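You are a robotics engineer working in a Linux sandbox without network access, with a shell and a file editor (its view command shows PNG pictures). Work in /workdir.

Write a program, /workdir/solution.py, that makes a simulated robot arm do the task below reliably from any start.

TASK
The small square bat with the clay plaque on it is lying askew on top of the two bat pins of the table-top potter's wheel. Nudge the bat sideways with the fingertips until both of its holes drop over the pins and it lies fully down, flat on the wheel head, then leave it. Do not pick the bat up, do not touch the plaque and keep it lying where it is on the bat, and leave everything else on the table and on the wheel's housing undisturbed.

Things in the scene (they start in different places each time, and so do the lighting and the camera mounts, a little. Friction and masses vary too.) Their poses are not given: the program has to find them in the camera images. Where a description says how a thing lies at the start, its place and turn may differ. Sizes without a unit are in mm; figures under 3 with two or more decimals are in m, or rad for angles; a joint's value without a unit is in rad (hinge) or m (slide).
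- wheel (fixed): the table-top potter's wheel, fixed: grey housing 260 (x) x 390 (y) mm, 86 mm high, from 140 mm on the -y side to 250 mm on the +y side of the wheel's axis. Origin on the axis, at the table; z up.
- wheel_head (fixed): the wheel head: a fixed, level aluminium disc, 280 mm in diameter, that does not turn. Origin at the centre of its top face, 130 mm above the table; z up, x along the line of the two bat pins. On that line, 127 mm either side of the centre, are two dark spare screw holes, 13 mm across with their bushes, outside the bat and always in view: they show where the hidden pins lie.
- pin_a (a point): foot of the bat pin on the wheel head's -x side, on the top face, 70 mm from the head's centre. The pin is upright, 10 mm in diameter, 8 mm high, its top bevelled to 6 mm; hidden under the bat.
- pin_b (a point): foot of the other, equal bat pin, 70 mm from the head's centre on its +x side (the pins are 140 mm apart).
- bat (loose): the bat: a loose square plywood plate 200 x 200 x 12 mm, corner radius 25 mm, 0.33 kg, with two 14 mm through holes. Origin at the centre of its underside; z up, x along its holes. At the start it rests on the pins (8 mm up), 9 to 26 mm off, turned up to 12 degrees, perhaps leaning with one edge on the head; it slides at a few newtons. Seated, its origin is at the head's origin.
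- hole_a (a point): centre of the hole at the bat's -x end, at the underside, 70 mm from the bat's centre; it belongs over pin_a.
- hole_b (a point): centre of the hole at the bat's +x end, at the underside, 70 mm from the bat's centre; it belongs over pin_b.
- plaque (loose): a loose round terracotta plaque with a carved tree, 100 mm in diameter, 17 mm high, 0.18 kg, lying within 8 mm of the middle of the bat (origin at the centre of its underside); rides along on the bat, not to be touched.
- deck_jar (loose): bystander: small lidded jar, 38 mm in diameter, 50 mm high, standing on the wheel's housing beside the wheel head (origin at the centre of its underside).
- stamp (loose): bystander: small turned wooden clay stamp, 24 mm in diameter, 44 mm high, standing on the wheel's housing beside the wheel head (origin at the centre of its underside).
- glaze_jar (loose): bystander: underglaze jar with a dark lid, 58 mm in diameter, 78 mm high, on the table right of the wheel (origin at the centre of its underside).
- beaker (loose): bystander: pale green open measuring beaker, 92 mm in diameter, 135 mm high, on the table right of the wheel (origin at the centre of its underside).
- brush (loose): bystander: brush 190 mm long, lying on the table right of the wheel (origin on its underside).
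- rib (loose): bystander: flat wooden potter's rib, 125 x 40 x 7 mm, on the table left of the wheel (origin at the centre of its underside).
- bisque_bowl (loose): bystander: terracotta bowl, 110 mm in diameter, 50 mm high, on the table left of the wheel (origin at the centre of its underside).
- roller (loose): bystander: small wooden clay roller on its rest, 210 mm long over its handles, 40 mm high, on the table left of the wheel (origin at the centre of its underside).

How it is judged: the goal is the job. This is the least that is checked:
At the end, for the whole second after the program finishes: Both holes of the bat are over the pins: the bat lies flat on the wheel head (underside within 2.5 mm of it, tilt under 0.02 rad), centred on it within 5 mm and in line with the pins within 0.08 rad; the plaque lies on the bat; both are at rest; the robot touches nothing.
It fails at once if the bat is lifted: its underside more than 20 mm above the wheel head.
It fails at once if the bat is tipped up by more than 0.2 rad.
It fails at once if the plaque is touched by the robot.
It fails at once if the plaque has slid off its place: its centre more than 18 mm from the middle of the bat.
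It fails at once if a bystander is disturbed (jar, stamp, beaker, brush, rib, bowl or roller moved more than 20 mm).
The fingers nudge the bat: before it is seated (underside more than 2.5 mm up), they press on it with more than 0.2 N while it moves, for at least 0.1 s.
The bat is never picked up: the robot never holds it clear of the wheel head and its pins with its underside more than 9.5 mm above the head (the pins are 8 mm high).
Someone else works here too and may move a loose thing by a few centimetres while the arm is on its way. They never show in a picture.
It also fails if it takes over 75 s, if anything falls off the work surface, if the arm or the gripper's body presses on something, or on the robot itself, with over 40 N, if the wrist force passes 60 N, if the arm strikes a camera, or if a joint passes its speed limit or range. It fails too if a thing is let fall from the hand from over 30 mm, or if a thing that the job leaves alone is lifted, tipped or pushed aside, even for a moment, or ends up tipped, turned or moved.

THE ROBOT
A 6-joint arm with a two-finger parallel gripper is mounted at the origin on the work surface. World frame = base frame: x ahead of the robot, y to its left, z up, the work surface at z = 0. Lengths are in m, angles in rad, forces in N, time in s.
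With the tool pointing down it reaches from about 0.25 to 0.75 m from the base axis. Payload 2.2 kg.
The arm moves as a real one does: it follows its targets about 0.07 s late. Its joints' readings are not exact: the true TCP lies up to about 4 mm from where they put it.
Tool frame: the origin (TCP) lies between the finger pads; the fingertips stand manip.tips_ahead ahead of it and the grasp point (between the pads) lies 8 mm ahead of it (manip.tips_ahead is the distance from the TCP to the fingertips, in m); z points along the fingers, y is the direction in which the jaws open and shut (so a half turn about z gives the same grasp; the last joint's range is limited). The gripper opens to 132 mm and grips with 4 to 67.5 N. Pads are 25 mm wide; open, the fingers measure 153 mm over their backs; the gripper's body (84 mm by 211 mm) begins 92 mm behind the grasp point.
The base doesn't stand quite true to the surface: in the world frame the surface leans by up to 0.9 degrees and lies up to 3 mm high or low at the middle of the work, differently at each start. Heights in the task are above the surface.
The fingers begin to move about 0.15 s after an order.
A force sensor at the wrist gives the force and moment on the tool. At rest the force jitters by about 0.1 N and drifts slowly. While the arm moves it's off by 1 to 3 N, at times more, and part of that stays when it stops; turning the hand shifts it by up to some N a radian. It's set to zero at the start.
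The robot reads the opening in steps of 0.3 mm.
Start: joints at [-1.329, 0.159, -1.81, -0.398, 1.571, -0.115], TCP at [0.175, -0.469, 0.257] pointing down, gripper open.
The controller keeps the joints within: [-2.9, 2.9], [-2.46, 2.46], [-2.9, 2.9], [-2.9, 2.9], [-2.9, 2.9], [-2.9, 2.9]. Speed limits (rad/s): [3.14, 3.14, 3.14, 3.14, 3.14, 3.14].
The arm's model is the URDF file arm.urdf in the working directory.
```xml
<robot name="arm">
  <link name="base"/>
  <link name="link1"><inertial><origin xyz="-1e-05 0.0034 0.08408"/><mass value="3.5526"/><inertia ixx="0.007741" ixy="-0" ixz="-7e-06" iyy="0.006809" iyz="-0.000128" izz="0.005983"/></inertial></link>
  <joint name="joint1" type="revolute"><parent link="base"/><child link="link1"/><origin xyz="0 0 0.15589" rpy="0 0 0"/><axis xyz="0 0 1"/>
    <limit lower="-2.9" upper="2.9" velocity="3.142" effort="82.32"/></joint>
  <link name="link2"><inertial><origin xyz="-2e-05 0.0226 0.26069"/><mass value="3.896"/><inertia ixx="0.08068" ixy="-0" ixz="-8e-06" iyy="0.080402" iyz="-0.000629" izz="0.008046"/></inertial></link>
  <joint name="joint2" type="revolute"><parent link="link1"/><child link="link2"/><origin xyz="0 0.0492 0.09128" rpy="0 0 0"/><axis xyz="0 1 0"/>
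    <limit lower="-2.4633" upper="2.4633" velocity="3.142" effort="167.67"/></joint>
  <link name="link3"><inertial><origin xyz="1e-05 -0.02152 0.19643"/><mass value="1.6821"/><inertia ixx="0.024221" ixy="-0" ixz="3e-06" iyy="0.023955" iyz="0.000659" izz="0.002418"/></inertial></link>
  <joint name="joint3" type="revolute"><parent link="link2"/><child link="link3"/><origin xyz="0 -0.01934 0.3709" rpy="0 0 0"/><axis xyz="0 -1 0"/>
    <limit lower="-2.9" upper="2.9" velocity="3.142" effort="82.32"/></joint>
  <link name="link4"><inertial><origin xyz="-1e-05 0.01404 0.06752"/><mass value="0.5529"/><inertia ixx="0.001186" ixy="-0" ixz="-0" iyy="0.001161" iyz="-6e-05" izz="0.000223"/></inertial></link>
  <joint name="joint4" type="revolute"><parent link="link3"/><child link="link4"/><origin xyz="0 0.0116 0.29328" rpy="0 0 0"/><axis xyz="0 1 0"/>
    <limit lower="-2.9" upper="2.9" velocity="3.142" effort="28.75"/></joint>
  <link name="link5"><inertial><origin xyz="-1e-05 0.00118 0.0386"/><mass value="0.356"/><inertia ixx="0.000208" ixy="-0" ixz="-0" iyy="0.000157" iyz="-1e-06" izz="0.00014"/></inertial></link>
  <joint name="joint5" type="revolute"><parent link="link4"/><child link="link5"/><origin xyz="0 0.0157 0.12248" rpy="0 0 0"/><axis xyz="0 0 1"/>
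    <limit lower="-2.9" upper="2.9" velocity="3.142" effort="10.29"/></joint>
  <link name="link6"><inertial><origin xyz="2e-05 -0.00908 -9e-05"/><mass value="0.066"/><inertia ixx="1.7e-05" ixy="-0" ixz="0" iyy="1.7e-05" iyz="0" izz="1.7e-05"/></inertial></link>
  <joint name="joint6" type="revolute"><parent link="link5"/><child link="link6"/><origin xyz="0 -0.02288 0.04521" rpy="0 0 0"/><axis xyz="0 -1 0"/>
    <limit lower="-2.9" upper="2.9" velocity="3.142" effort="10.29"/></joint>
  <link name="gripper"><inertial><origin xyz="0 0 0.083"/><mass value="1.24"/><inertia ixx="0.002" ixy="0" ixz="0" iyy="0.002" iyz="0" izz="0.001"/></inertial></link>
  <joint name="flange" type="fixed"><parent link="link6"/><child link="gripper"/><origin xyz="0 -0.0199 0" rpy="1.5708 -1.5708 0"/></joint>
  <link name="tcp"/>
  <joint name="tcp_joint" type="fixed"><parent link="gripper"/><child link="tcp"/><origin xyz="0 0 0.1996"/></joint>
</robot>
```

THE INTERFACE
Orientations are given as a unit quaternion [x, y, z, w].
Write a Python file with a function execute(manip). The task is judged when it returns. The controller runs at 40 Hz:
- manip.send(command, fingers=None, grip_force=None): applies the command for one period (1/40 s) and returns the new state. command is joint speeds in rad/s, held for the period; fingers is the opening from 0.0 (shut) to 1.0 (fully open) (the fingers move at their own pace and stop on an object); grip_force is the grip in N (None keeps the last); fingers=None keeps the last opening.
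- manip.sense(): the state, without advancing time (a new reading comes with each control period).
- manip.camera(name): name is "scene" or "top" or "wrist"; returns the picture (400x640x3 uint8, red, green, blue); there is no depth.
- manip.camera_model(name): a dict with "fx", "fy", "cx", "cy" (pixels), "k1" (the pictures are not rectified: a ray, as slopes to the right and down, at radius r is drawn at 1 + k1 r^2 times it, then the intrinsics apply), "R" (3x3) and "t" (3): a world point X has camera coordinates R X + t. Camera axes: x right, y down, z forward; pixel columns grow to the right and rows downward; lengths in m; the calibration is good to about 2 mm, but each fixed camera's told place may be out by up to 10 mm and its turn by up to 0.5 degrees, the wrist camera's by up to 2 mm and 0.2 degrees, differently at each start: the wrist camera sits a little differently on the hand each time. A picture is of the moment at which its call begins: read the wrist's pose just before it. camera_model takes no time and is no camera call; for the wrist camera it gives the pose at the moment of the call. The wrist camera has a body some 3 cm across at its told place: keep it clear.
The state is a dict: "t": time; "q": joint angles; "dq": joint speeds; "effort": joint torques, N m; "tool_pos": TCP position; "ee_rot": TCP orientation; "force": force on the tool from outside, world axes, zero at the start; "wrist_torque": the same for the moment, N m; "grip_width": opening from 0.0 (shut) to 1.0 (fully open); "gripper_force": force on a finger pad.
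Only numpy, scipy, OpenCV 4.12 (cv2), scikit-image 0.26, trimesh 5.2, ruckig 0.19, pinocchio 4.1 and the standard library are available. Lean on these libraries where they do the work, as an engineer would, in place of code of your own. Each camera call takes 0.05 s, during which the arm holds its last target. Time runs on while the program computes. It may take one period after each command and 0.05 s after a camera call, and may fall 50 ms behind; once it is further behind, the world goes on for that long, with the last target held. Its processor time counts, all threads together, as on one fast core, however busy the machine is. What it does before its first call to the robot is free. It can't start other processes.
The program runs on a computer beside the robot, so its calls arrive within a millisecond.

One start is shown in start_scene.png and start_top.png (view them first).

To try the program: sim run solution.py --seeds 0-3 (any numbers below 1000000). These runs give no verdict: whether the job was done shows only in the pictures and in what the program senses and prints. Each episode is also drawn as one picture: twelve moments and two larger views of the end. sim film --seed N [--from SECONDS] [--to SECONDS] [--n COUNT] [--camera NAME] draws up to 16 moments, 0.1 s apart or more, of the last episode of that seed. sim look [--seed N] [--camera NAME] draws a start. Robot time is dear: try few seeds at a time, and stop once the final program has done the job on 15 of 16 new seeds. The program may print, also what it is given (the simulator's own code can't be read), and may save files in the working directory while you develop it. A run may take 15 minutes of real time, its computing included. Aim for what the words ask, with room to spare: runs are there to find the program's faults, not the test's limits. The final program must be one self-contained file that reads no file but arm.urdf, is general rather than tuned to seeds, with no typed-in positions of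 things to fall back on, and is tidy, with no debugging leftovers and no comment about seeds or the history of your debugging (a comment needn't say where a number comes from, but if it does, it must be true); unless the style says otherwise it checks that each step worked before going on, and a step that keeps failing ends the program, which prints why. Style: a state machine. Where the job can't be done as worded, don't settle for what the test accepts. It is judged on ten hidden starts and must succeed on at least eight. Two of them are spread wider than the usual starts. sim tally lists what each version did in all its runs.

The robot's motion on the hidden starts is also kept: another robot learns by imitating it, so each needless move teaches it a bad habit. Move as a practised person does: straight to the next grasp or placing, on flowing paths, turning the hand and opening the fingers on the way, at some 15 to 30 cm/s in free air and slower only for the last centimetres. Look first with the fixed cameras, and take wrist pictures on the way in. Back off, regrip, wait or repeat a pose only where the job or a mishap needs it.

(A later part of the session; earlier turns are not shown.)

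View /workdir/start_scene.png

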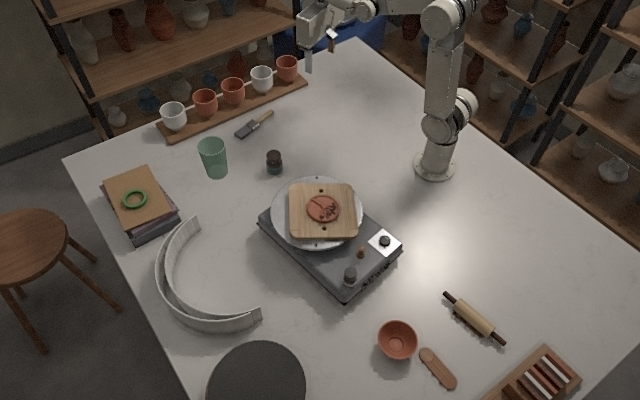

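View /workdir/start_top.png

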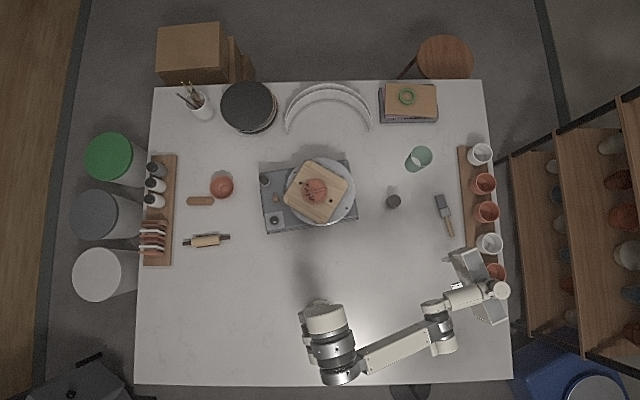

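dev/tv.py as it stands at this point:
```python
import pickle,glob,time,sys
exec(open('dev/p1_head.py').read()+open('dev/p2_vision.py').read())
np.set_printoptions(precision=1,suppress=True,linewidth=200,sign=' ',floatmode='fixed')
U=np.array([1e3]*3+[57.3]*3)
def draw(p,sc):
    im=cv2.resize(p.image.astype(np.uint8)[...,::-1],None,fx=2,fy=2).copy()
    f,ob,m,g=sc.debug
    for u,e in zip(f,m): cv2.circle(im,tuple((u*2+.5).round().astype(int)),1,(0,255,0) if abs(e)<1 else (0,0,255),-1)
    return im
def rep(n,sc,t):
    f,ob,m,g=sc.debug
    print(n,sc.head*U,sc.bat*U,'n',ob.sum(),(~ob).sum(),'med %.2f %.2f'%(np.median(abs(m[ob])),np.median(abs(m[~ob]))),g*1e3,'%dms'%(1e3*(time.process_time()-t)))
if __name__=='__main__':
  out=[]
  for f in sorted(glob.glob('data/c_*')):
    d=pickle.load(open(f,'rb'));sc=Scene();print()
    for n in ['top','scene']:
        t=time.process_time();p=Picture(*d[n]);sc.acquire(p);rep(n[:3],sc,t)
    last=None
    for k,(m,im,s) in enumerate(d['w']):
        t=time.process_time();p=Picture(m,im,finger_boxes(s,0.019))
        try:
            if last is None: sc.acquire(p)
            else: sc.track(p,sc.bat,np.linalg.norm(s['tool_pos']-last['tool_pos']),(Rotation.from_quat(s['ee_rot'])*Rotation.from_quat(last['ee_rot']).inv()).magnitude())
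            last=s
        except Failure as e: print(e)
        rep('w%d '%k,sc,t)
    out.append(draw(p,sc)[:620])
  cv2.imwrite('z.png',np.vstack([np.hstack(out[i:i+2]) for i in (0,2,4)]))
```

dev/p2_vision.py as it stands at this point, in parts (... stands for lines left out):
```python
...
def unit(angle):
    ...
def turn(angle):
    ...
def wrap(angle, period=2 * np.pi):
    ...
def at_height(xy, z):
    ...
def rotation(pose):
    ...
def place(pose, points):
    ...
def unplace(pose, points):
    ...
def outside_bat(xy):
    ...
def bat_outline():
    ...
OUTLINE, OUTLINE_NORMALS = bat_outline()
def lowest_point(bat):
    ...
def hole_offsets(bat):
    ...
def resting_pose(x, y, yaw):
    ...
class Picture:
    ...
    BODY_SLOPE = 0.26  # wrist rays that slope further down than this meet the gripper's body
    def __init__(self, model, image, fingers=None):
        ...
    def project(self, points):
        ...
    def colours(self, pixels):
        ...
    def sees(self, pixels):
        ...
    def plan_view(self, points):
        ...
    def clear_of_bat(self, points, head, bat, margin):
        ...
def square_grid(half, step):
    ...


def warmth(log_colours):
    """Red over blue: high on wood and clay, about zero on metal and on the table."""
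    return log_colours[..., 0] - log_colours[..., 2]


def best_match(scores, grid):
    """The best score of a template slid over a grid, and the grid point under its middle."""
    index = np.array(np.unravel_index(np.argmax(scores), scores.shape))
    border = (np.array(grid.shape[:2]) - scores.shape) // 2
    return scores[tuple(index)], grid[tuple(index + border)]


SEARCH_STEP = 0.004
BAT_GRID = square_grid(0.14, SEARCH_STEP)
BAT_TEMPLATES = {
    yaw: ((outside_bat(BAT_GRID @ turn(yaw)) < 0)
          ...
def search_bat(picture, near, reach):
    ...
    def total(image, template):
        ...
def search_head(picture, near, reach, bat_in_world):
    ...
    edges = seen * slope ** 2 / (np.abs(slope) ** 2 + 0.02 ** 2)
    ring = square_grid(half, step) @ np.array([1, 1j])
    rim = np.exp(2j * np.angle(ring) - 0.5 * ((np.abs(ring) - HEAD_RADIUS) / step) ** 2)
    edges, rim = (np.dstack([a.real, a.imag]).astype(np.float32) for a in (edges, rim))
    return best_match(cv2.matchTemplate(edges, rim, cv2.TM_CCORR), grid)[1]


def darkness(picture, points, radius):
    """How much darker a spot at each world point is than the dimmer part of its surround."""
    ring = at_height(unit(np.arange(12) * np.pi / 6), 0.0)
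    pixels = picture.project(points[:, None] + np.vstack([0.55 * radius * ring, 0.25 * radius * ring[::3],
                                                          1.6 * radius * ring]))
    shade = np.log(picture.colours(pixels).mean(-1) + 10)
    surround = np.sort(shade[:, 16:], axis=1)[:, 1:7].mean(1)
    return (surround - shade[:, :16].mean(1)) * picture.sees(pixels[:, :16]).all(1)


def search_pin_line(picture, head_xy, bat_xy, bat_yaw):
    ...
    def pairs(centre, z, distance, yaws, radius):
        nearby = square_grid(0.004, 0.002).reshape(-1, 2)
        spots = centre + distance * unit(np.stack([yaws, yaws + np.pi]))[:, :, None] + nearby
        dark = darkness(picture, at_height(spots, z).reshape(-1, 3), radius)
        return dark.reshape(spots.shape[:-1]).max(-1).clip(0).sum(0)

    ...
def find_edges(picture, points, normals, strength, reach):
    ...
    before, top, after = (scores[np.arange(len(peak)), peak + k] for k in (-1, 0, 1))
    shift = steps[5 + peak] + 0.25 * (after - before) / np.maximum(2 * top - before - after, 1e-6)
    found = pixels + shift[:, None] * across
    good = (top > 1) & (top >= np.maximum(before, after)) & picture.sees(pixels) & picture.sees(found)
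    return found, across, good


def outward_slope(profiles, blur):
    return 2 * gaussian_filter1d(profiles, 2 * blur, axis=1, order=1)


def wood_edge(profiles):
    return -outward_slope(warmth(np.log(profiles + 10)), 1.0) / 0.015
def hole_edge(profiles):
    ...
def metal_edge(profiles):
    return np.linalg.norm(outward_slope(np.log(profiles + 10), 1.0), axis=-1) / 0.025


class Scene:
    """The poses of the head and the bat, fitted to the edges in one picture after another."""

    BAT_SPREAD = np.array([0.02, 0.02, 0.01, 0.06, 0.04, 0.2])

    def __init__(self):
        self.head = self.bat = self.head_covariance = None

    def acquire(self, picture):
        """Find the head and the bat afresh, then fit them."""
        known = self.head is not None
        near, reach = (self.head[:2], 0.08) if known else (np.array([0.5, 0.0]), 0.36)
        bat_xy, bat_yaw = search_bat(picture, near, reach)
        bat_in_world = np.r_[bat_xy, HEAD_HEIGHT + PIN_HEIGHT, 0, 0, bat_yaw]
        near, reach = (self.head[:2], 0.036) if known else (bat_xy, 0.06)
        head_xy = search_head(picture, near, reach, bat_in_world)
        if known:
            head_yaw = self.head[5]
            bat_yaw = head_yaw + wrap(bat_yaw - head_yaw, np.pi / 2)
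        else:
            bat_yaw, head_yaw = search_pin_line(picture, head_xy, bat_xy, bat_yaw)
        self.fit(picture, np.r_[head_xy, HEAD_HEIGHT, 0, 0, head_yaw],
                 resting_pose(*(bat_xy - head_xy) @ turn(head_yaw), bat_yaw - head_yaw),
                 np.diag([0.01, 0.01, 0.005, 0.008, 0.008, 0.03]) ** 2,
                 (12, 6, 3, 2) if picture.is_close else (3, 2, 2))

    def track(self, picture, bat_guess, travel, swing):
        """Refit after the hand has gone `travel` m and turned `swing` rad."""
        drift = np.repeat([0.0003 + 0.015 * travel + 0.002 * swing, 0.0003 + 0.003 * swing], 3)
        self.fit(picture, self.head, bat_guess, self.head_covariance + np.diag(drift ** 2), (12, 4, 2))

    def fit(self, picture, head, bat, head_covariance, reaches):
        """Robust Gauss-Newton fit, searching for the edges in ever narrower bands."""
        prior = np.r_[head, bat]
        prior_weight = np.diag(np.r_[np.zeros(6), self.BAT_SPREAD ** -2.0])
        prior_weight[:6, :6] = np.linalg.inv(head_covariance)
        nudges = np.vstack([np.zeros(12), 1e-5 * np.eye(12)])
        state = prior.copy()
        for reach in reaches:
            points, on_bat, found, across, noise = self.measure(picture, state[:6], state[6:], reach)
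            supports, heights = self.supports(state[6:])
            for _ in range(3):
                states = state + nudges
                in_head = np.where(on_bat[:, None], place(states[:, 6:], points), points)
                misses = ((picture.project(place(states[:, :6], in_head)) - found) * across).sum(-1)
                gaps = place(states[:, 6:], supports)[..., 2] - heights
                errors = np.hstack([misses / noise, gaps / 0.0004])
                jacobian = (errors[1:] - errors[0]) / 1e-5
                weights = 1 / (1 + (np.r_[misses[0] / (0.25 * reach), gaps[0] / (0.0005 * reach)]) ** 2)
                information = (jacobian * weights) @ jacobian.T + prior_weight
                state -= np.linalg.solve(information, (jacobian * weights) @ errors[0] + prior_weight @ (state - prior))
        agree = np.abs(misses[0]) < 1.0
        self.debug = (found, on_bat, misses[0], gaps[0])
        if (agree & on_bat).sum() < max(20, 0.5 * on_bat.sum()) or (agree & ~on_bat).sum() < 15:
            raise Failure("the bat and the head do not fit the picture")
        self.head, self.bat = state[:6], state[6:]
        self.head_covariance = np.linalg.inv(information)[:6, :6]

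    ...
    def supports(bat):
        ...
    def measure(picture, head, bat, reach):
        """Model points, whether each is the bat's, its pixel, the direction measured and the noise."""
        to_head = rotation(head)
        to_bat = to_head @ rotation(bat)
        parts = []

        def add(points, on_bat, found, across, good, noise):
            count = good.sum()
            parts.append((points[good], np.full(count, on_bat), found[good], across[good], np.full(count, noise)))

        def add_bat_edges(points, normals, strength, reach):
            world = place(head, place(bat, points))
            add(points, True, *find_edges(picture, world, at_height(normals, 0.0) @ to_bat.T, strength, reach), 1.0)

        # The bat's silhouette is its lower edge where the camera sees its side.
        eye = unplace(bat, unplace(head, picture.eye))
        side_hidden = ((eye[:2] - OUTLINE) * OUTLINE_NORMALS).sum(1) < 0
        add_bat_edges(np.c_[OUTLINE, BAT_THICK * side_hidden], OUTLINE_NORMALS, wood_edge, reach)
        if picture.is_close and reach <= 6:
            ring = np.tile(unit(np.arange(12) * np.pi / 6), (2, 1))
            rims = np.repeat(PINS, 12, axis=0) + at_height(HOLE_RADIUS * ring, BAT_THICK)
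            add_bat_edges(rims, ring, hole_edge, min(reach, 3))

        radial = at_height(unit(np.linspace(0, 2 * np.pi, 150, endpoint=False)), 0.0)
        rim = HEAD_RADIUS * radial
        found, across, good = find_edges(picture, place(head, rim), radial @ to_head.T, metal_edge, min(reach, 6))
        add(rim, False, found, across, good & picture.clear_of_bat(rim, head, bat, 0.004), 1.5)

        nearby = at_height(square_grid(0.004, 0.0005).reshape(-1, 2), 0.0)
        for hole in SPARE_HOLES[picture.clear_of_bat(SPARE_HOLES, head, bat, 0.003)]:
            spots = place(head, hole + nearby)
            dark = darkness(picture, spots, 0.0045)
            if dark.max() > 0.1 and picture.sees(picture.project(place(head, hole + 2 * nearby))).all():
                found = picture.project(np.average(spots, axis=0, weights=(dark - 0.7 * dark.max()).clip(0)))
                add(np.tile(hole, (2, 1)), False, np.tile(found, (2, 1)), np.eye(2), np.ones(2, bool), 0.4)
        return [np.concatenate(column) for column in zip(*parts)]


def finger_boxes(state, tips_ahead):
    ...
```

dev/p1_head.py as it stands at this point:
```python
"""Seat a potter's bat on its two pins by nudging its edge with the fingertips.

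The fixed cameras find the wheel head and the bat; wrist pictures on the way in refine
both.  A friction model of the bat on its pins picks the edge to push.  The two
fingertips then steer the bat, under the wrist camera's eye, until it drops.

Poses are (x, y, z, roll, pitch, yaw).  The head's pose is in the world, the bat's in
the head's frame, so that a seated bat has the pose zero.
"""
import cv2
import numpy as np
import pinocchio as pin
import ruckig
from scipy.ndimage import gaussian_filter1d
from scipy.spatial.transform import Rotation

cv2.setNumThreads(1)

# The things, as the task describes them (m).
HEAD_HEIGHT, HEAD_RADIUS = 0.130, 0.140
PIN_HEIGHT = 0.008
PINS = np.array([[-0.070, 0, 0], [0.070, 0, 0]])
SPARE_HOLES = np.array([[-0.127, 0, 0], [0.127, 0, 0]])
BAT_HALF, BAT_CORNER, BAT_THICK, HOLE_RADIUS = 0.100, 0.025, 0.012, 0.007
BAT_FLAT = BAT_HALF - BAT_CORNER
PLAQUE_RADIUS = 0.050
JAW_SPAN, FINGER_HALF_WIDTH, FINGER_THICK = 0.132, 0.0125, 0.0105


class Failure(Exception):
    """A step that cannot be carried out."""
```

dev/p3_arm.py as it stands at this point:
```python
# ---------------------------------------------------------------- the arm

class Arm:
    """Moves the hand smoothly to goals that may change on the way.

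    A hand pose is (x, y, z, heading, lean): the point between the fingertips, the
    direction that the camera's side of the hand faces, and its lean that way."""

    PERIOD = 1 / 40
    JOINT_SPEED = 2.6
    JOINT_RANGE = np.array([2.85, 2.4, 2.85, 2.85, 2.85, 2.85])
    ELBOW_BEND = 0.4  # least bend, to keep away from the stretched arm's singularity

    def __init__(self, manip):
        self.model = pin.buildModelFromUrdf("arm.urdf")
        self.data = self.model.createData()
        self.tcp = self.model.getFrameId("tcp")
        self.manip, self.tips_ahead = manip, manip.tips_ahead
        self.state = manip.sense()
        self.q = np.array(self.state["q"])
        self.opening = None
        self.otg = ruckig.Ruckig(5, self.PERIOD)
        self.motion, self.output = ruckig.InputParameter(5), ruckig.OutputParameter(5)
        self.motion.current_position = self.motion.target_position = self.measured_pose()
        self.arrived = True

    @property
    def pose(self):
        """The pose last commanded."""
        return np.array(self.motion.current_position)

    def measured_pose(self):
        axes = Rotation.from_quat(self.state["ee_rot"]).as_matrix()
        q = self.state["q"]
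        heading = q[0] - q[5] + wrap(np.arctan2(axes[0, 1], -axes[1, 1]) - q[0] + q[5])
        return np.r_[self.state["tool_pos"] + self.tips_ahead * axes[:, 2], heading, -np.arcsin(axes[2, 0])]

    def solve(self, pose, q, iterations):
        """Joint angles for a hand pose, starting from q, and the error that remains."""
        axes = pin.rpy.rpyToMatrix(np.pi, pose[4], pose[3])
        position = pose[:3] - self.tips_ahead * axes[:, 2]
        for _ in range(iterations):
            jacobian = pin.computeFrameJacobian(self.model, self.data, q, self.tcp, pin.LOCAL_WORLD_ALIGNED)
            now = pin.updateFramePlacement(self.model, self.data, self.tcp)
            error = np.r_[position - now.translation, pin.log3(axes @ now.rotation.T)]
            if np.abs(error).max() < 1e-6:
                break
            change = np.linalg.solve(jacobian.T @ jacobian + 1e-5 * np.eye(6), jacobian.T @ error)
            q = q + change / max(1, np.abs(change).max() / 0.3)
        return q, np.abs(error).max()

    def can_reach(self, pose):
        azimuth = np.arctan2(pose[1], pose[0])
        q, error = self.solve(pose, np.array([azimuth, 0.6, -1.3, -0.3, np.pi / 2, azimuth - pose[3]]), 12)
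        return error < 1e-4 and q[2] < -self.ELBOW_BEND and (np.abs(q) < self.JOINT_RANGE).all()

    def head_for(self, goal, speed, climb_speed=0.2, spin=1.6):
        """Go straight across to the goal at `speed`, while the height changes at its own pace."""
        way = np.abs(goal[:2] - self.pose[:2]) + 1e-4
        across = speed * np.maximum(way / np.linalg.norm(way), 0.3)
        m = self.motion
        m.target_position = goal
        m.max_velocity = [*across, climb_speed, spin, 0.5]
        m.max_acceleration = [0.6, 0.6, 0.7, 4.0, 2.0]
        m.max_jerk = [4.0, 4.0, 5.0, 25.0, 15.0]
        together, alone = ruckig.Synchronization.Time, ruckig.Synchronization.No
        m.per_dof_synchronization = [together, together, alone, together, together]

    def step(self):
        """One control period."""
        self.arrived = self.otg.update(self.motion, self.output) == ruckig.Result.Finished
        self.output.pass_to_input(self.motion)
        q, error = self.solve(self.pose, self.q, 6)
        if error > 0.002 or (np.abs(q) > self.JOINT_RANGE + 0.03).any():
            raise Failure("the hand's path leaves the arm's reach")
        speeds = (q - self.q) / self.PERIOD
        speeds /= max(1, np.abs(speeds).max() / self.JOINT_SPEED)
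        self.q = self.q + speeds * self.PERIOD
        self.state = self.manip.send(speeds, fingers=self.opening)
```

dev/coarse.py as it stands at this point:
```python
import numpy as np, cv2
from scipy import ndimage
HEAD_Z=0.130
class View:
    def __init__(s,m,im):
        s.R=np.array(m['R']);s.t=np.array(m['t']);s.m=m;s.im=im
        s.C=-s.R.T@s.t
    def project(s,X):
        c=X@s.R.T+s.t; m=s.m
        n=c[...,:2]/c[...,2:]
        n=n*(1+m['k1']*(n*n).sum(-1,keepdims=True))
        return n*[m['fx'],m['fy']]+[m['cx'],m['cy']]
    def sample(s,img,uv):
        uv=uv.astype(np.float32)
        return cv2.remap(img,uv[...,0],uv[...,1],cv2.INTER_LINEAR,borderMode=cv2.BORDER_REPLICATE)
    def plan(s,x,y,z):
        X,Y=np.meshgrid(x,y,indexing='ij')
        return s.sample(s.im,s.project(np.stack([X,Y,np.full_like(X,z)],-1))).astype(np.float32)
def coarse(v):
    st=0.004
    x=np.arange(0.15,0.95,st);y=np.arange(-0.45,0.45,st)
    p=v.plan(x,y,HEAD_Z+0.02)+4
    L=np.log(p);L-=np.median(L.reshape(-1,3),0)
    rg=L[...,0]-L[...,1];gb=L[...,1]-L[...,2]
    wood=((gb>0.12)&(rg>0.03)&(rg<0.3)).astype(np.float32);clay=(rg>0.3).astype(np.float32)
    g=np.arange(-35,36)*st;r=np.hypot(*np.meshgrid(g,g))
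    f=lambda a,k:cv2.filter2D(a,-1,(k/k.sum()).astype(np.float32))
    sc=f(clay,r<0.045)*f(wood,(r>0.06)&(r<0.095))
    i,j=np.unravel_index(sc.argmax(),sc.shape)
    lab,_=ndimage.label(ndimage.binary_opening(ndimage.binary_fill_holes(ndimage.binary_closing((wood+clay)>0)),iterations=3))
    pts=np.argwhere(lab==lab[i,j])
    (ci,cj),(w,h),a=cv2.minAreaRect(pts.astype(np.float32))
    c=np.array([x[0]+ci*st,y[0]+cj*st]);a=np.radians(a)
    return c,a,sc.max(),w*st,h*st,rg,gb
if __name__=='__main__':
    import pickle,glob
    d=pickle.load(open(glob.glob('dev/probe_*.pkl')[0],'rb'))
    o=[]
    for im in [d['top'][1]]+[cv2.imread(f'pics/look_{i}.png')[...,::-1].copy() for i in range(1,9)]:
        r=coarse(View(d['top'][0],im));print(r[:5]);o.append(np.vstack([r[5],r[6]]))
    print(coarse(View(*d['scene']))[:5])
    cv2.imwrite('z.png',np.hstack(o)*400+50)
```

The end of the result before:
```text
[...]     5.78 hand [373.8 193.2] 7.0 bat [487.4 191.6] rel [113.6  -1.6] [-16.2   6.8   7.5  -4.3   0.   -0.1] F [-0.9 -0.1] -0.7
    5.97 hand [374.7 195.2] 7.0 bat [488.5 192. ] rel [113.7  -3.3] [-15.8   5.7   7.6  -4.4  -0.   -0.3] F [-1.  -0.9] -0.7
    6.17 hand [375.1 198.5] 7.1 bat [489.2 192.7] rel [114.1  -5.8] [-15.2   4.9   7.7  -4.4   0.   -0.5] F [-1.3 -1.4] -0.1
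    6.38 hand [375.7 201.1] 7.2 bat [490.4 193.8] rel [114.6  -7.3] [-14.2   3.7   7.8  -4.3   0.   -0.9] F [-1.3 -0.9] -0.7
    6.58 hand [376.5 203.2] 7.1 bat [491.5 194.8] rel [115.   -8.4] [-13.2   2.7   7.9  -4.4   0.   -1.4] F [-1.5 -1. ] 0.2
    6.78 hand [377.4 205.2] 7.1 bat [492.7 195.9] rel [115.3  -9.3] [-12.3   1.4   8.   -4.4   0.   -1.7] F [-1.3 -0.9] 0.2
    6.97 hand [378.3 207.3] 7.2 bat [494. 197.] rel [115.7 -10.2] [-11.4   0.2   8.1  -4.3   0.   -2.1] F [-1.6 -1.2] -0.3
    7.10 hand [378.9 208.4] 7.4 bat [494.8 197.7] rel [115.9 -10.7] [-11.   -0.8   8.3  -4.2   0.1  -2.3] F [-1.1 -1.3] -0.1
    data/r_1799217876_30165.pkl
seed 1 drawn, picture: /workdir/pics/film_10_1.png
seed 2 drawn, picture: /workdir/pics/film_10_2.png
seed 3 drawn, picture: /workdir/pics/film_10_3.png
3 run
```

```bash
cd /workdir; python3 - <<'E'
import re
s=open('dev/p2_vision.py').read()
a=s.index('def best_match'); b=s.index('def darkness')
s=s[:a]+'''def slide(image, templates):
    """Correlate an image with each of a stack of templates, wherever they fit inside it."""
    return fftconvolve(image[None], templates[:, ::-1, ::-1].conj(), "valid", axes=(1, 2)).real


def best_match(scores, grid):
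    """The best score of a stack of templates, the template and the grid point under its middle."""
    k, i, j = np.unravel_index(np.argmax(scores), scores.shape)
    border = (len(grid) - scores.shape[1]) // 2
    return scores[k, i, j], k, grid[i + border, j + border]


BAT_STEP, BAT_WINDOW = 0.006, 0.138
BAT_YAWS = np.radians(np.arange(0, 90, 5))
BAT_GRID = square_grid(BAT_WINDOW, BAT_STEP)
BAT_TEMPLATES = np.float32([(0.5 - outside_bat(BAT_GRID @ turn(yaw)) / BAT_STEP).clip(0, 1)
                            + 0.7 * (np.linalg.norm(BAT_GRID, axis=-1) < PLAQUE_RADIUS) for yaw in BAT_YAWS])
RIM_STEP, RIM_WINDOW = 0.003, 0.147
RIM_GRID = square_grid(RIM_WINDOW, RIM_STEP) @ np.array([1, 1j])
RIM_TEMPLATE = np.complex64([np.exp(2j * np.angle(RIM_GRID) - ((np.abs(RIM_GRID) - HEAD_RADIUS) / RIM_STEP) ** 2)])


def search_bat(picture, near, reach):
    """Match the warm square with its warmer plaque: world x, y and the yaw up to a quarter turn."""
    grid = square_grid(BAT_WINDOW + reach, BAT_STEP) + near
    colours, seen = picture.plan_view(at_height(grid, HEAD_HEIGHT + PIN_HEIGHT + BAT_THICK))
    warm, seen = warmth(colours) * seen, np.float32(seen)

    # Normalised correlation over the pixels that are in view.
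    box = np.ones_like(BAT_TEMPLATES[:1])
    count = slide(seen, box) + 1
    warm_sum, template_sum = slide(warm, box), slide(seen, BAT_TEMPLATES)
    warm_spread = slide(warm ** 2, box) - warm_sum ** 2 / count
    template_spread = slide(seen, BAT_TEMPLATES ** 2) - template_sum ** 2 / count
    scores = (slide(warm, BAT_TEMPLATES) - warm_sum * template_sum / count) \\
        / np.sqrt(np.maximum(warm_spread * template_spread, 1.0))
    score, k, centre = best_match(scores * (count > 0.25 * box.size), grid)
    if score < 0.7:
        raise Failure("the bat is not to be seen")
    return centre, BAT_YAWS[k]


def search_head(picture, near, reach, bat_in_world):
    """Match the head's rim by the direction of the picture's edges: world x, y."""
    grid = square_grid(RIM_WINDOW + reach, RIM_STEP) + near
    points = at_height(grid, HEAD_HEIGHT)
    colours, seen = picture.plan_view(points)
    seen &= picture.clear_of_bat(points, np.zeros(6), bat_in_world, 0.005)
    gx, gy = np.gradient(cv2.GaussianBlur(colours.mean(-1), None, 0.7))
    slope = gx + 1j * gy
    edges = seen * slope ** 2 / (np.abs(slope) ** 2 + 0.03 ** 2)
    return best_match(slide(edges, RIM_TEMPLATE), grid)[2]


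'''+s[b:]
s=s.replace("square_grid(0.004, 0.002).reshape","square_grid(0.006, 0.002).reshape")
s=s.replace("(self.head[:2], 0.08) if known","(self.head[:2], 0.084) if known")
a=s.index("        nearby = at_height(square_grid(0.004, 0.0005)"); b=s.index("        return [np.concatenate(column)")
s=s[:a]+'''        for hole in SPARE_HOLES[picture.clear_of_bat(SPARE_HOLES, head, bat, 0.003)]:
            add(np.tile(hole, (2, 1)), False, *find_spot(picture, place(head, hole[None])[0], 0.0045), 0.3)
'''+s[b:]
s=s.replace('''            add_bat_edges(rims, ring, hole_edge, min(reach, 3))
''','''            add_bat_edges(rims, ring, hole_edge, min(reach, 3))
        elif not picture.is_close:
            for hole in PINS + [0, 0, BAT_THICK - 0.002]:
                spot = find_spot(picture, place(head, place(bat, hole[None]))[0], HOLE_RADIUS)
                add(np.tile(hole, (2, 1)), True, *spot, 0.15)
''')
s=s.replace('''def outward_slope(''','''def find_spot(picture, point, radius):
    """The middle of a dark spot near a world point, as two edges: one along each picture axis."""
    spots = point + at_height(square_grid(0.006, 0.001).reshape(-1, 2), 0.0)
    dark = darkness(picture, spots, radius)
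    found = picture.project(np.average(spots, axis=0, weights=(dark - 0.6 * dark.max()).clip(1e-9)))
    good = dark.max() > 0.1 and picture.sees(picture.project(spots)).all()
    return np.tile(found, (2, 1)), np.eye(2), np.full(2, good)


def outward_slope(''')
s=s.replace("(12, 4, 2))","(16, 5, 2))").replace("(3, 2, 2))","(3, 2))").replace("(12, 6, 3, 2)","(12, 5, 2)")
open('dev/p2_vision.py','w').write(s)
s=open('dev/p1_head.py').read()
s=s.replace("from scipy.spatial","from scipy.signal import fftconvolve\nfrom scipy.spatial")
open('dev/p1_head.py','w').write(s)
E
OMP_NUM_THREADS=1 python3 dev/tv.py | grep -v "^w[134]"
python3 - <<'E'
import pickle,glob,cv2,numpy as np
o=[]
for f in sorted(glob.glob('/workdir/data/c_*')):
    d=pickle.load(open(f,'rb'));a=d['scene'][1].astype(float);b=d['scene2'][1]
    o.append(np.clip(128+(b-a)*2,0,255).astype(np.uint8))
cv2.imwrite('/workdir/z.png',np.vstack([np.hstack(o[:3]),np.hstack(o[3:])])[...,::-1])
E
```

View /workdir/z.png

```text

top [533.4 -49.0 136.6  -0.1   0.0  61.7] [-15.5  14.0   7.0  -4.0  -0.0   0.4] n 132 136 med 0.61 0.23 [ 0.1  0.0 -0.0] 390ms
sce [541.3 -37.2 134.6   0.1  -0.0  62.2] [-14.9  14.4   7.0  -4.0  -0.0   0.3] n 132 122 med 0.74 0.28 [ 0.1  0.0 -0.0] 42ms
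w0  [532.1 -43.7 127.7  -0.3  -0.1  62.0] [-16.5  13.9   7.1  -4.1  -0.0   0.5] n 117 80 med 0.14 0.52 [ 0.1  0.1 -0.0] 47ms
w2  [533.4 -43.7 127.3  -0.5  -0.1  61.9] [-16.5  14.5   7.1  -4.0   0.1   0.5] n 105 81 med 0.15 0.66 [ 0.2  0.0  0.1] 26ms
w5  [535.3 -44.2 127.0  -0.6  -0.2  61.9] [-16.2  16.1   6.9  -3.9  -0.1   0.5] n 83 50 med 0.19 0.22 [-0.0  0.1  0.0] 20ms

top [657.5 -52.2 124.7  -0.1   0.0  49.5] [-16.7  -2.2   8.1  -1.5   0.0  -0.3] n 132 140 med 0.26 0.35 [ 0.0 -0.0] 249ms
sce [660.7 -47.7 137.9  -0.3   0.2  49.4] [-18.9  -3.4   7.9   3.2   0.1   0.2] n 132 116 med 0.53 0.29 [ 0.2 -0.1] 35ms
w0  [664.6 -52.7 126.1  -0.4  -0.1  50.3] [-16.4  -1.1   7.9   5.0   0.1  -0.7] n 111 78 med 0.16 0.54 [ 0.1 -0.0] 43ms
w2  [664.8 -53.9 128.1  -0.6  -0.3  50.3] [-16.2  -1.4   8.0   4.9  -0.0  -0.6] n 101 85 med 0.16 0.56 [ 0.1  0.1] 23ms
w5  [664.8 -54.6 128.0  -0.7  -0.4  50.3] [-15.7  -1.2   8.0   5.3   0.0  -0.6] n 62 60 med 0.11 0.70 [ 0.1  0.1] 22ms

top [499.1 -32.4 131.2  -0.1   0.2 163.4] [-14.4  16.2   6.9  -3.9   0.0   0.4] n 132 132 med 0.81 0.49 [ 0.0  0.0  0.0] 144ms
sce [519.0 -35.8 132.5  -0.3   0.2 164.6] [-11.4  17.7   7.0  -3.9   0.0   0.1] n 132 131 med 0.89 0.36 [-0.0 -0.0  0.2] 41ms
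w0  [506.6 -47.8 131.3  -0.4   0.6 162.5] [-12.9  15.7   7.0  -4.1  -0.1   1.7] n 88 92 med 0.27 0.85 [ 0.1  0.4 -0.2] 42ms
w2  [507.0 -47.2 130.3  -0.5   0.7 162.7] [-13.6  15.2   6.9  -3.9  -0.0   1.5] n 89 78 med 0.16 0.49 [ 0.0 -0.0 -0.0] 24ms
w5  [507.1 -46.6 129.0  -0.7   0.7 162.8] [-13.9  15.4   7.0  -4.0  -0.0   1.5] n 70 59 med 0.19 0.88 [ 0.1  0.1 -0.1] 20ms

top [ 530.9 -104.1  140.8    0.0   -0.0    7.9] [-11.3  -5.9   8.0   0.2  -0.0  -8.2] n 132 139 med 0.94 0.28 [ 0.0  0.1] 147ms
sce [522.9 -90.1 126.8   0.3  -0.2   7.9] [-10.7  -4.9   7.8   2.7  -0.0  -7.6] n 132 136 med 0.30 0.40 [-0.0  0.0] 48ms
w0  [ 521.0 -107.1  128.1   -0.3   -0.2    8.0] [-12.9  -6.9   7.6   4.0  -0.1  -8.1] n 85 70 med 0.21 0.53 [-0.0  0.1 -0.0] 55ms
w2  [ 521.0 -108.3  127.9   -0.4   -0.3    8.0] [-12.2  -6.2   7.6   3.9   0.0  -8.1] n 95 68 med 0.16 0.26 [ 0.0  0.0  0.0] 29ms
w5  [ 521.1 -107.7  126.7   -0.5   -0.4    8.0] [-11.6  -5.7   7.6   4.1   0.0  -7.9] n 77 46 med 0.20 0.39 [ 0.1  0.0] 25ms

top [553.6 150.5 134.0  -0.0   0.1  10.9] [-10.0 -17.5   6.9   3.7  -0.0  -6.3] n 132 134 med 0.49 0.34 [ 0.0  0.0 -0.0] 164ms
sce [557.3 148.4 137.2  -0.2   0.2  11.4] [ -9.3 -17.4   6.9   3.6   0.0  -6.3] n 132 131 med 0.32 0.18 [ 0.0 -0.0  0.0] 39ms
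w0  [555.6 148.0 131.1   0.1  -0.3  10.6] [ -9.3 -18.3   6.8   3.7  -0.1  -6.1] n 77 56 med 0.14 0.42 [-0.1  0.1 -0.0] 44ms
w2  [556.3 149.1 130.5   0.0  -0.5  10.7] [ -9.5 -17.5   6.8   3.7  -0.0  -5.8] n 93 68 med 0.19 0.49 [-0.1  0.1  0.0] 24ms
w5  [556.0 149.9 129.4   0.1  -0.8  10.8] [ -9.0 -17.5   6.8   3.7  -0.1  -6.0] n 73 52 med 0.29 0.52 [-0.2  0.1 -0.0] 24ms

top [478.1 -88.0 135.0   0.0   0.0 115.4] [-14.6  13.7   7.2  -3.8   0.0   8.4] n 132 138 med 0.42 0.33 [ 0.0  0.0 -0.0] 164ms
sce [493.2 -81.3 135.6  -0.0   0.3 115.1] [-15.3  15.4   7.2  -3.7  -0.0   8.8] n 132 130 med 0.49 0.24 [-0.0 -0.0  0.1] 39ms
w0  [477.9 -86.2 131.7  -0.2   0.7 113.2] [-15.6  12.8   7.2  -3.9  -0.3  10.2] n 135 88 med 0.19 0.40 [ 0.1  0.4 -0.0] 46ms
w2  [478.7 -87.1 132.3  -0.4   0.9 115.2] [-14.8  12.9   7.3  -3.8   0.0   8.5] n 92 93 med 0.22 0.38 [ 0.2  0.1  0.0] 26ms
w5  [479.2 -86.5 132.1  -0.5   0.9 115.2] [-15.1  13.2   7.3  -3.8  -0.0   8.5] n 75 66 med 0.15 0.63 [ 0.2  0.2  0.0] 20ms
```

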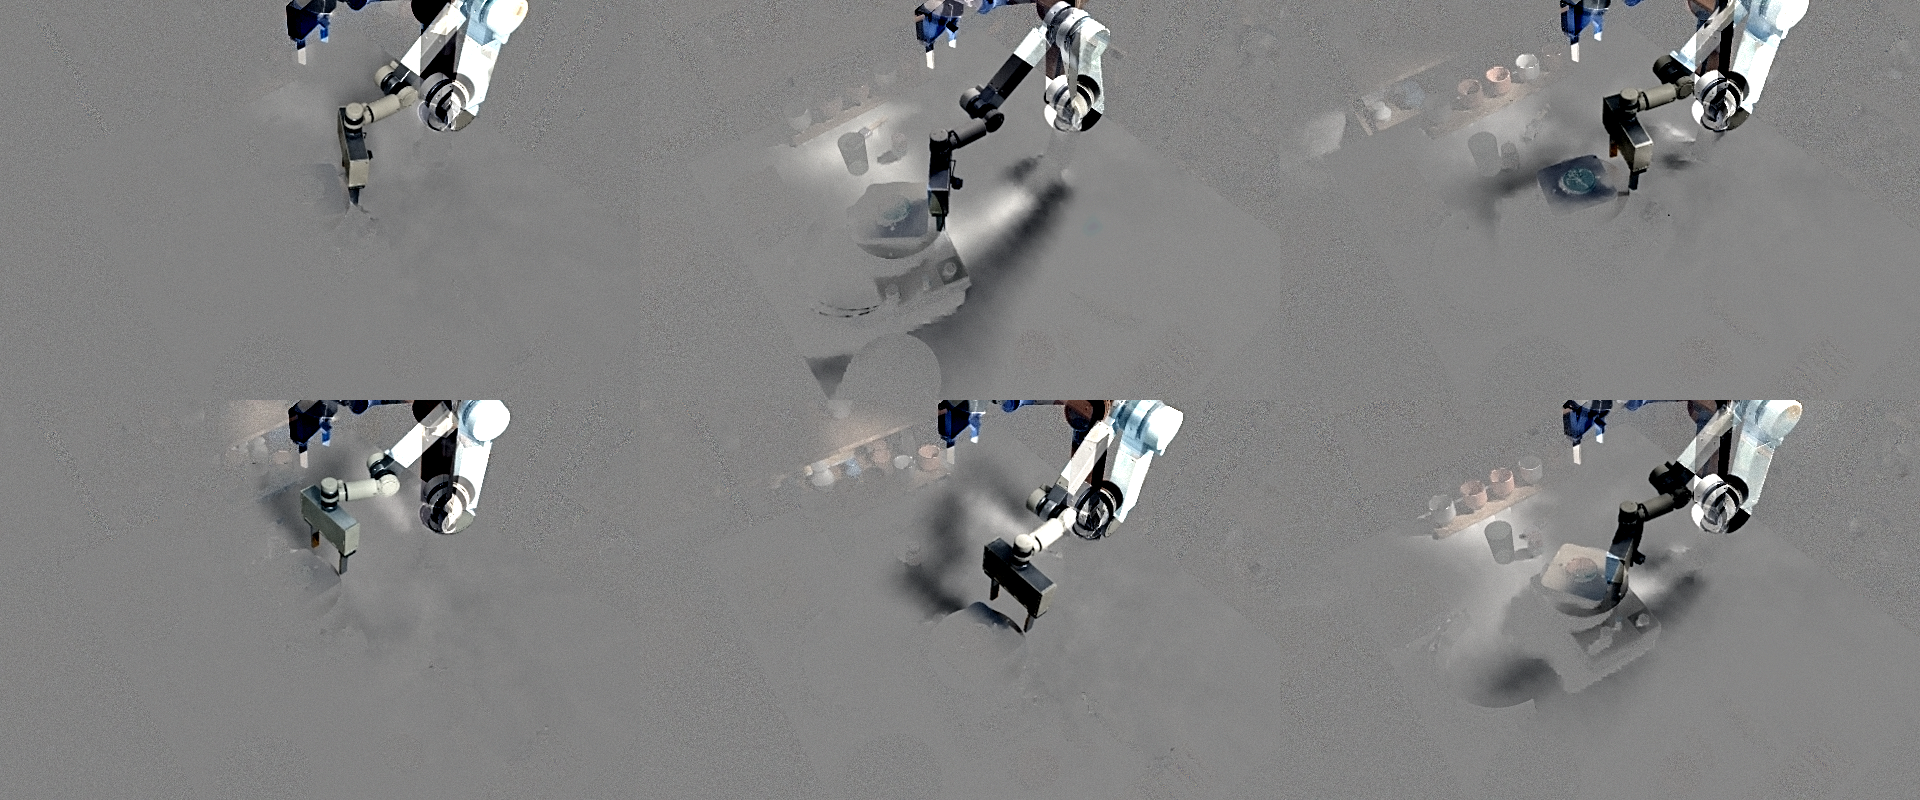

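```bash
cd /workdir; python3 - <<'E'
s=open('dev/p2_vision.py').read()
s=s.replace("0.008, 0.008, 0.03]) ** 2","0.008, 0.008, 0.012 if known else 0.03]) ** 2")
s=s.replace("(np.array([0.5, 0.0]), 0.36)","(self.WORK_CENTRE, self.WORK_REACH)")
s=s.replace('''    BAT_SPREAD =''','''    WORK_CENTRE, WORK_REACH = np.array([0.53, 0.0]), 0.3  # the square ahead of the arm that is searched
    BAT_SPREAD =''')
s=s.replace('''        agree = np.abs(misses[0]) < 1.0
        self.debug = (found, on_bat, misses[0], gaps[0])
        if (agree & on_bat).sum() < max(20, 0.5 * on_bat.sum()) or (agree & ~on_bat).sum() < 15:
''','''        agree = np.abs(misses[0]) < 1.5
        in_view = picture.sees(picture.project(place(state[:6], place(state[6:], at_height(OUTLINE, BAT_THICK)))))
        self.debug = (found, on_bat, misses[0], gaps[0])  #DEV
        if (agree & on_bat).sum() < max(20, 0.65 * in_view.sum()) or (agree & ~on_bat).sum() < 15:
''')
open('dev/p2_vision.py','w').write(s)
E
cat > dev/p4_plan.py <<'E'
# ---------------------------------------------------------------- planning a nudge

FINGER_FRICTION = 0.55  # relied on between a fingertip and the bat's edge; about 0.8 was measured
WRENCH_ARM = 0.07       # length that makes a moment comparable with a force


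def cross2(a, b):
    return a[..., 0] * b[..., 1] - a[..., 1] * b[..., 0]


def planar(bat):
    return bat[[0, 1, 5]]


def caught_hole(bat):
    """The hole that has dropped furthest over its pin, or None if neither has."""
    offsets = hole_offsets(bat)
    dropped = (np.linalg.norm(offsets[:, :2], axis=1) < 0.005) & (offsets[:, 2] < 0.6 * PIN_HEIGHT)
    return int(np.argmin(offsets[:, 2] + ~dropped)) if dropped.any() else None


def is_seated(bat):
    offsets = hole_offsets(bat)
    return (np.abs(offsets[:, 2]).max() < 0.0022 and np.abs(bat[3:5]).max() < 0.02
            and np.linalg.norm(offsets[:, :2], axis=1).max() < 0.0045)


def way_to_go(bat, goal):
    """How far the farther hole has to travel to a planar goal."""
    moves = goal[:2] - bat[:2] + PINS[:, :2] @ (turn(goal[2]) - turn(bat[5])).T
    return np.linalg.norm(moves, axis=1).max()


def about_hole(hole, yaw, at=None):
    """The planar pose with this yaw and one hole over its pin (or at another point)."""
    pin_xy = PINS[hole, :2]
    return np.r_[(pin_xy if at is None else at) - turn(yaw) @ pin_xy, yaw]


def sliding_wrenches(bat, goals):
    """Unit wrenches, in the bat's frame, that slide it towards each planar goal against friction."""
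    lean_share = 0.5 * abs(bat[1]) / (BAT_HALF + abs(bat[1]))
    feet = np.vstack([(PINS[:, :2] - bat[:2]) @ turn(bat[5]), lowest_point(bat)[:2]])
    loads = np.r_[(1 - lean_share) * (0.5 + 0.25 * bat[0] / PINS[:, 0]).clip(0.1, 0.9), lean_share]
    moves = goals - planar(bat)
    slides = (moves[:, :2] @ turn(bat[5]))[:, None] + moves[:, 2, None, None] * feet[:, ::-1] * [-1, 1]
    forces = loads[:, None] * slides / (np.linalg.norm(slides, axis=-1, keepdims=True) + 1e-9)
    wrenches = np.c_[forces.sum(1), cross2(feet, forces).sum(1) / WRENCH_ARM]
    return wrenches / (np.linalg.norm(wrenches, axis=1, keepdims=True) + 1e-9)


class Grips:
    """Every way to set both fingertips against the bat: on one edge, or either side of a corner."""

    def __init__(self):
        straight = np.abs(OUTLINE).min(1) < BAT_FLAT - 0.004
        points, inward = OUTLINE[straight], -OUTLINE_NORMALS[straight]
        pairs = np.array(list(itertools.permutations(range(len(points)), 2)))  # right finger, left finger
        chords = points[pairs[:, 1]] - points[pairs[:, 0]]
        widths = np.linalg.norm(chords, axis=1)
        headings = np.arctan2(chords[:, 1], chords[:, 0]) - np.pi / 2
        facing = (inward[pairs] * unit(headings)[:, None]).sum(-1).min(1)
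        usable = (widths > 0.06) & (widths < JAW_SPAN - 0.003) & (facing > 0.35)
        self.contacts, self.normals = points[pairs[usable]], inward[pairs[usable]]
        self.widths, self.headings = widths[usable], headings[usable]

        # The wrenches a grip can exert form a cone, spanned by the sides of its two friction cones.
        tangents = FINGER_FRICTION * self.normals[..., ::-1] * [-1, 1]
        forces = np.hstack([self.normals + tangents, self.normals - tangents])
        spans = np.dstack([forces, cross2(np.tile(self.contacts, (1, 2, 1)), forces) / WRENCH_ARM])
        first, second = np.array(list(itertools.permutations(range(4), 2))).T
        faces = np.cross(spans[:, first], spans[:, second])
        self.faces = faces / np.linalg.norm(faces, axis=-1, keepdims=True)
        self.is_face = (self.faces @ spans.swapaxes(1, 2) > -1e-9).all(-1)

    def margins(self, wrenches, grips=slice(None)):
        """How far inside each grip's cone each wrench is; negative if the bat would slip away."""
        return np.where(self.is_face[grips, :, None], self.faces[grips] @ wrenches.T, 1.0).min(-2)

    def leverage(self, hole, yaw, grips=slice(None)):
        """The better finger's lever for turning a bat with this yaw straight about one hole."""
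        levers = -np.sign(yaw) * cross2(self.contacts[grips] - PINS[hole, :2], self.normals[grips])
        return levers.max(-1)


GRIPS = Grips()
GOOD_MARGIN, GOOD_LEVER = 0.2, 0.04


def rate_nudges(bat, grips=slice(None)):
    """Planar goals for the bat, and a score for each grip's nudge to each of them.

    Best is to slide both holes over their pins at once.  Where the bat must turn too much
    for that, one hole goes over its pin first, for the bat to swing about."""
    hole = caught_hole(bat)
    if hole is not None:
        at = place(bat, PINS)[hole, :2]
        to_other = (PINS[1 - hole, :2] - at) * np.sign(PINS[1 - hole, 0])
        goal = about_hole(hole, np.arctan2(to_other[1], to_other[0]), at)
        lever = GRIPS.leverage(hole, bat[5] - goal[2], grips)
        return goal[None], (GOOD_MARGIN * np.minimum(lever / GOOD_LEVER - 1, 1))[..., None]
    stages = [(hole, share * bat[5]) for hole in (0, 1) for share in (0.2, 0.4, 0.6, 0.8, 1.0)]
    goals = np.array([np.zeros(3)] + [about_hole(*stage) for stage in stages])
    scores = np.minimum(GRIPS.margins(sliding_wrenches(bat, goals), grips), GOOD_MARGIN)
    for k, (hole, yaw) in enumerate(stages, 1):
        needs_regrip = (GRIPS.leverage(hole, yaw, grips) < GOOD_LEVER) & (abs(yaw) > 0.015)
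        scores[..., k] -= 0.02 + 0.4 * abs(yaw) + 0.17 * needs_regrip
    return goals, scores


def hand_pose(head, bat, grip, lean, height, standoff=0.0):
    """The hand's pose at a grip, `standoff` clear of the bat, with its fingertips `height` above the head."""
    normals = GRIPS.normals[grip]
    back_off = standoff * normals.sum(0) / (1 + normals[0] @ normals[1])
    edges = place(bat, at_height(GRIPS.contacts[grip] - back_off, BAT_THICK))
    # A leaning finger meets the bat's upper edge with a point some way above its tip.
    tips = edges[:, :2] - np.tan(lean) * (edges[:, 2:] - TIP_HEIGHT) * unit(bat[5] + GRIPS.headings[grip])
    right, left = place(head, at_height(tips, height))
    heading = np.arctan2(left[1] - right[1], left[0] - right[0]) - np.pi / 2
    centre = (right + left) / 2 - FINGER_HALF_WIDTH * np.r_[np.cos(lean) * unit(heading), -np.sin(lean)]
    azimuth = np.arctan2(centre[1], centre[0])
    return np.r_[centre, azimuth + wrap(heading - azimuth), lean]


def carried(hand, head, bat, goal):
    """Where the hand goes if it stays fixed to the bat while that slides to a planar goal."""
    swing = goal[2] - bat[5]
    before, after = place(head, at_height(np.array([bat[:2], goal[:2]]), PIN_HEIGHT))[:, :2]
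    return np.r_[after + turn(swing) @ (hand[:2] - before), hand[2], hand[3] + swing, hand[4]]


def plan_nudge(arm, head, bat):
    """The grip and the hand's lean for the best nudge that the arm can reach."""
    goals, scores = rate_nudges(bat)
    goals, scores = goals[scores.argmax(1)], scores.max(1)
    middles = place(head, place(bat, at_height(GRIPS.contacts.mean(1), 0.0)))
    azimuths = np.arctan2(middles[:, 1], middles[:, 0])
    headings = azimuths + wrap(head[5] + bat[5] + GRIPS.headings - azimuths)
    # Wide grips steer best and keep the fingers farthest from what stands beside the head.
    scores += 0.8 * GRIPS.widths - 0.03 * np.abs(headings - arm.pose[3])
    for grip in np.argsort(-scores):
        if not arm.can_face(middles[grip], headings[grip]):
            continue
        for lean in LEANS:
            start = hand_pose(head, bat, grip, lean, CLEAR_HEIGHT, STANDOFF)
            end = carried(hand_pose(head, bat, grip, lean, TIP_HEIGHT), head, bat, goals[grip])
            if arm.can_reach(start) and arm.can_reach(end):
                return grip, lean
    raise Failure("no edge of the bat is within reach")


E
python3 - <<'E'
s=open('/workdir/dev/p1_head.py').read()
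s=s.replace("import cv2\n","import itertools\n\nimport cv2\n",1)
s=s.replace('''JAW_SPAN, FINGER_HALF_WIDTH, FINGER_THICK = 0.132, 0.0125, 0.0105
''','''JAW_SPAN, FINGER_HALF_WIDTH = 0.132, 0.0125

# Heights of the fingertips above the head (m).
TIP_HEIGHT = 0.006     # nudging: halfway up the edge of a bat that lies flat
EDGE_HEIGHT = 0.032    # just clear of the bat's highest edge
CLEAR_HEIGHT = 0.060   # well clear of the plaque
CRUISE_HEIGHT = 0.110  # crossing the table
STANDOFF = 0.005       # gap between the fingers and the bat as they come down
LEANS = (0.0, 0.15, 0.3, 0.45)  # the hand leans over the bat only to reach its far side
''')
open('/workdir/dev/p1_head.py','w').write(s)
s=open('/workdir/dev/p3_arm.py').read()
s=s.replace('''    def can_reach(self, pose):
        azimuth = np.arctan2(pose[1], pose[0])
        q, error = self.solve(pose, np.array([azimuth, 0.6, -1.3, -0.3, np.pi / 2, azimuth - pose[3]]), 12)
''','''    def first_joint(self, point):
        return np.arctan2(point[1], point[0]) - np.arcsin(self.side_offset / np.hypot(point[0], point[1]))

    def can_face(self, point, heading):
        """A quick test of the last joint's range."""
        return abs(self.first_joint(point) - heading) < self.JOINT_RANGE[5] - 0.05

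    def can_reach(self, pose):
        base = self.first_joint(pose)
        q, error = self.solve(pose, np.array([base, 0.6, -1.3, -0.3, np.pi / 2, base - pose[3]]), 10)
''')
s=s.replace('''        self.opening = None
''','''        self.side_offset = cross2(unit(self.q[0]), self.state["tool_pos"][:2])
        self.opening = None
''')
open('/workdir/dev/p3_arm.py','w').write(s)
E
cat > dev/tp.py <<'E'
import pickle,glob,time,collections
exec(''.join(open('dev/'+f).read() for f in ['p1_head.py','p2_vision.py','p3_arm.py','p4_plan.py']))
d=pickle.load(open(glob.glob('dev/probe_*.pkl')[0],'rb'))
class M:
    tips_ahead=0.019
    def sense(s): return d['s']
arm=Arm(M());print(len(GRIPS.widths),arm.pose,arm.side_offset)
rng=np.random.default_rng(0);res=[]
for i in range(600):
    head=np.array([rng.uniform(.45,.7),rng.uniform(-.15,.15),.13,0,0,rng.uniform(-3,3)])
    bat=resting_pose(*unit(rng.uniform(0,7))*rng.uniform(.009,.026),np.radians(rng.uniform(-12,12)))
    t=time.process_time();g,l=plan_nudge(arm,head,bat);t=time.process_time()-t
    goals,sc=rate_nudges(bat,g);k=sc.argmax();m=GRIPS.margins(sliding_wrenches(bat,goals),g)[k]
    re=k>0 and GRIPS.leverage((k-1)//5,goals[k,2],g)<GOOD_LEVER and abs(goals[k,2])>.015
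    res.append((t,l,m,k>0,re,GRIPS.normals[g,0]@GRIPS.normals[g,1]<.5,GRIPS.widths[g],rate_nudges(bat)[1].max()-sc.max()))
    if m<0.0: print(head.round(2),planar(bat).round(3),m.round(2),k,l)
r=np.array(res);np.set_printoptions(precision=3,suppress=True)
print('t lean margin staged regrip V width loss');print(r.mean(0));print(np.percentile(r,[0,2,10,50,90,98,100],axis=0))
E
OMP_NUM_THREADS=1 python3 dev/tp.py
```

```text
1015 [ 0.17450262 -0.46803667  0.23761331 -1.21397838  0.00213103] 0.05716075972876142
t lean margin staged regrip V width loss
[0.004 0.004 0.259 0.108 0.    0.785 0.127 0.004]
[[0.004 0.    0.014 0.    0.    0.    0.101 0.   ]
 [0.004 0.    0.141 0.    0.    0.    0.123 0.   ]
 [0.004 0.    0.194 0.    0.    0.    0.126 0.   ]
 [0.004 0.    0.239 0.    0.    1.    0.127 0.   ]
 [0.005 0.    0.387 1.    0.    1.    0.129 0.003]
 [0.006 0.15  0.458 1.    0.    1.    0.129 0.062]
 [0.014 0.3   0.499 1.    0.    1.    0.129 0.186]]
```

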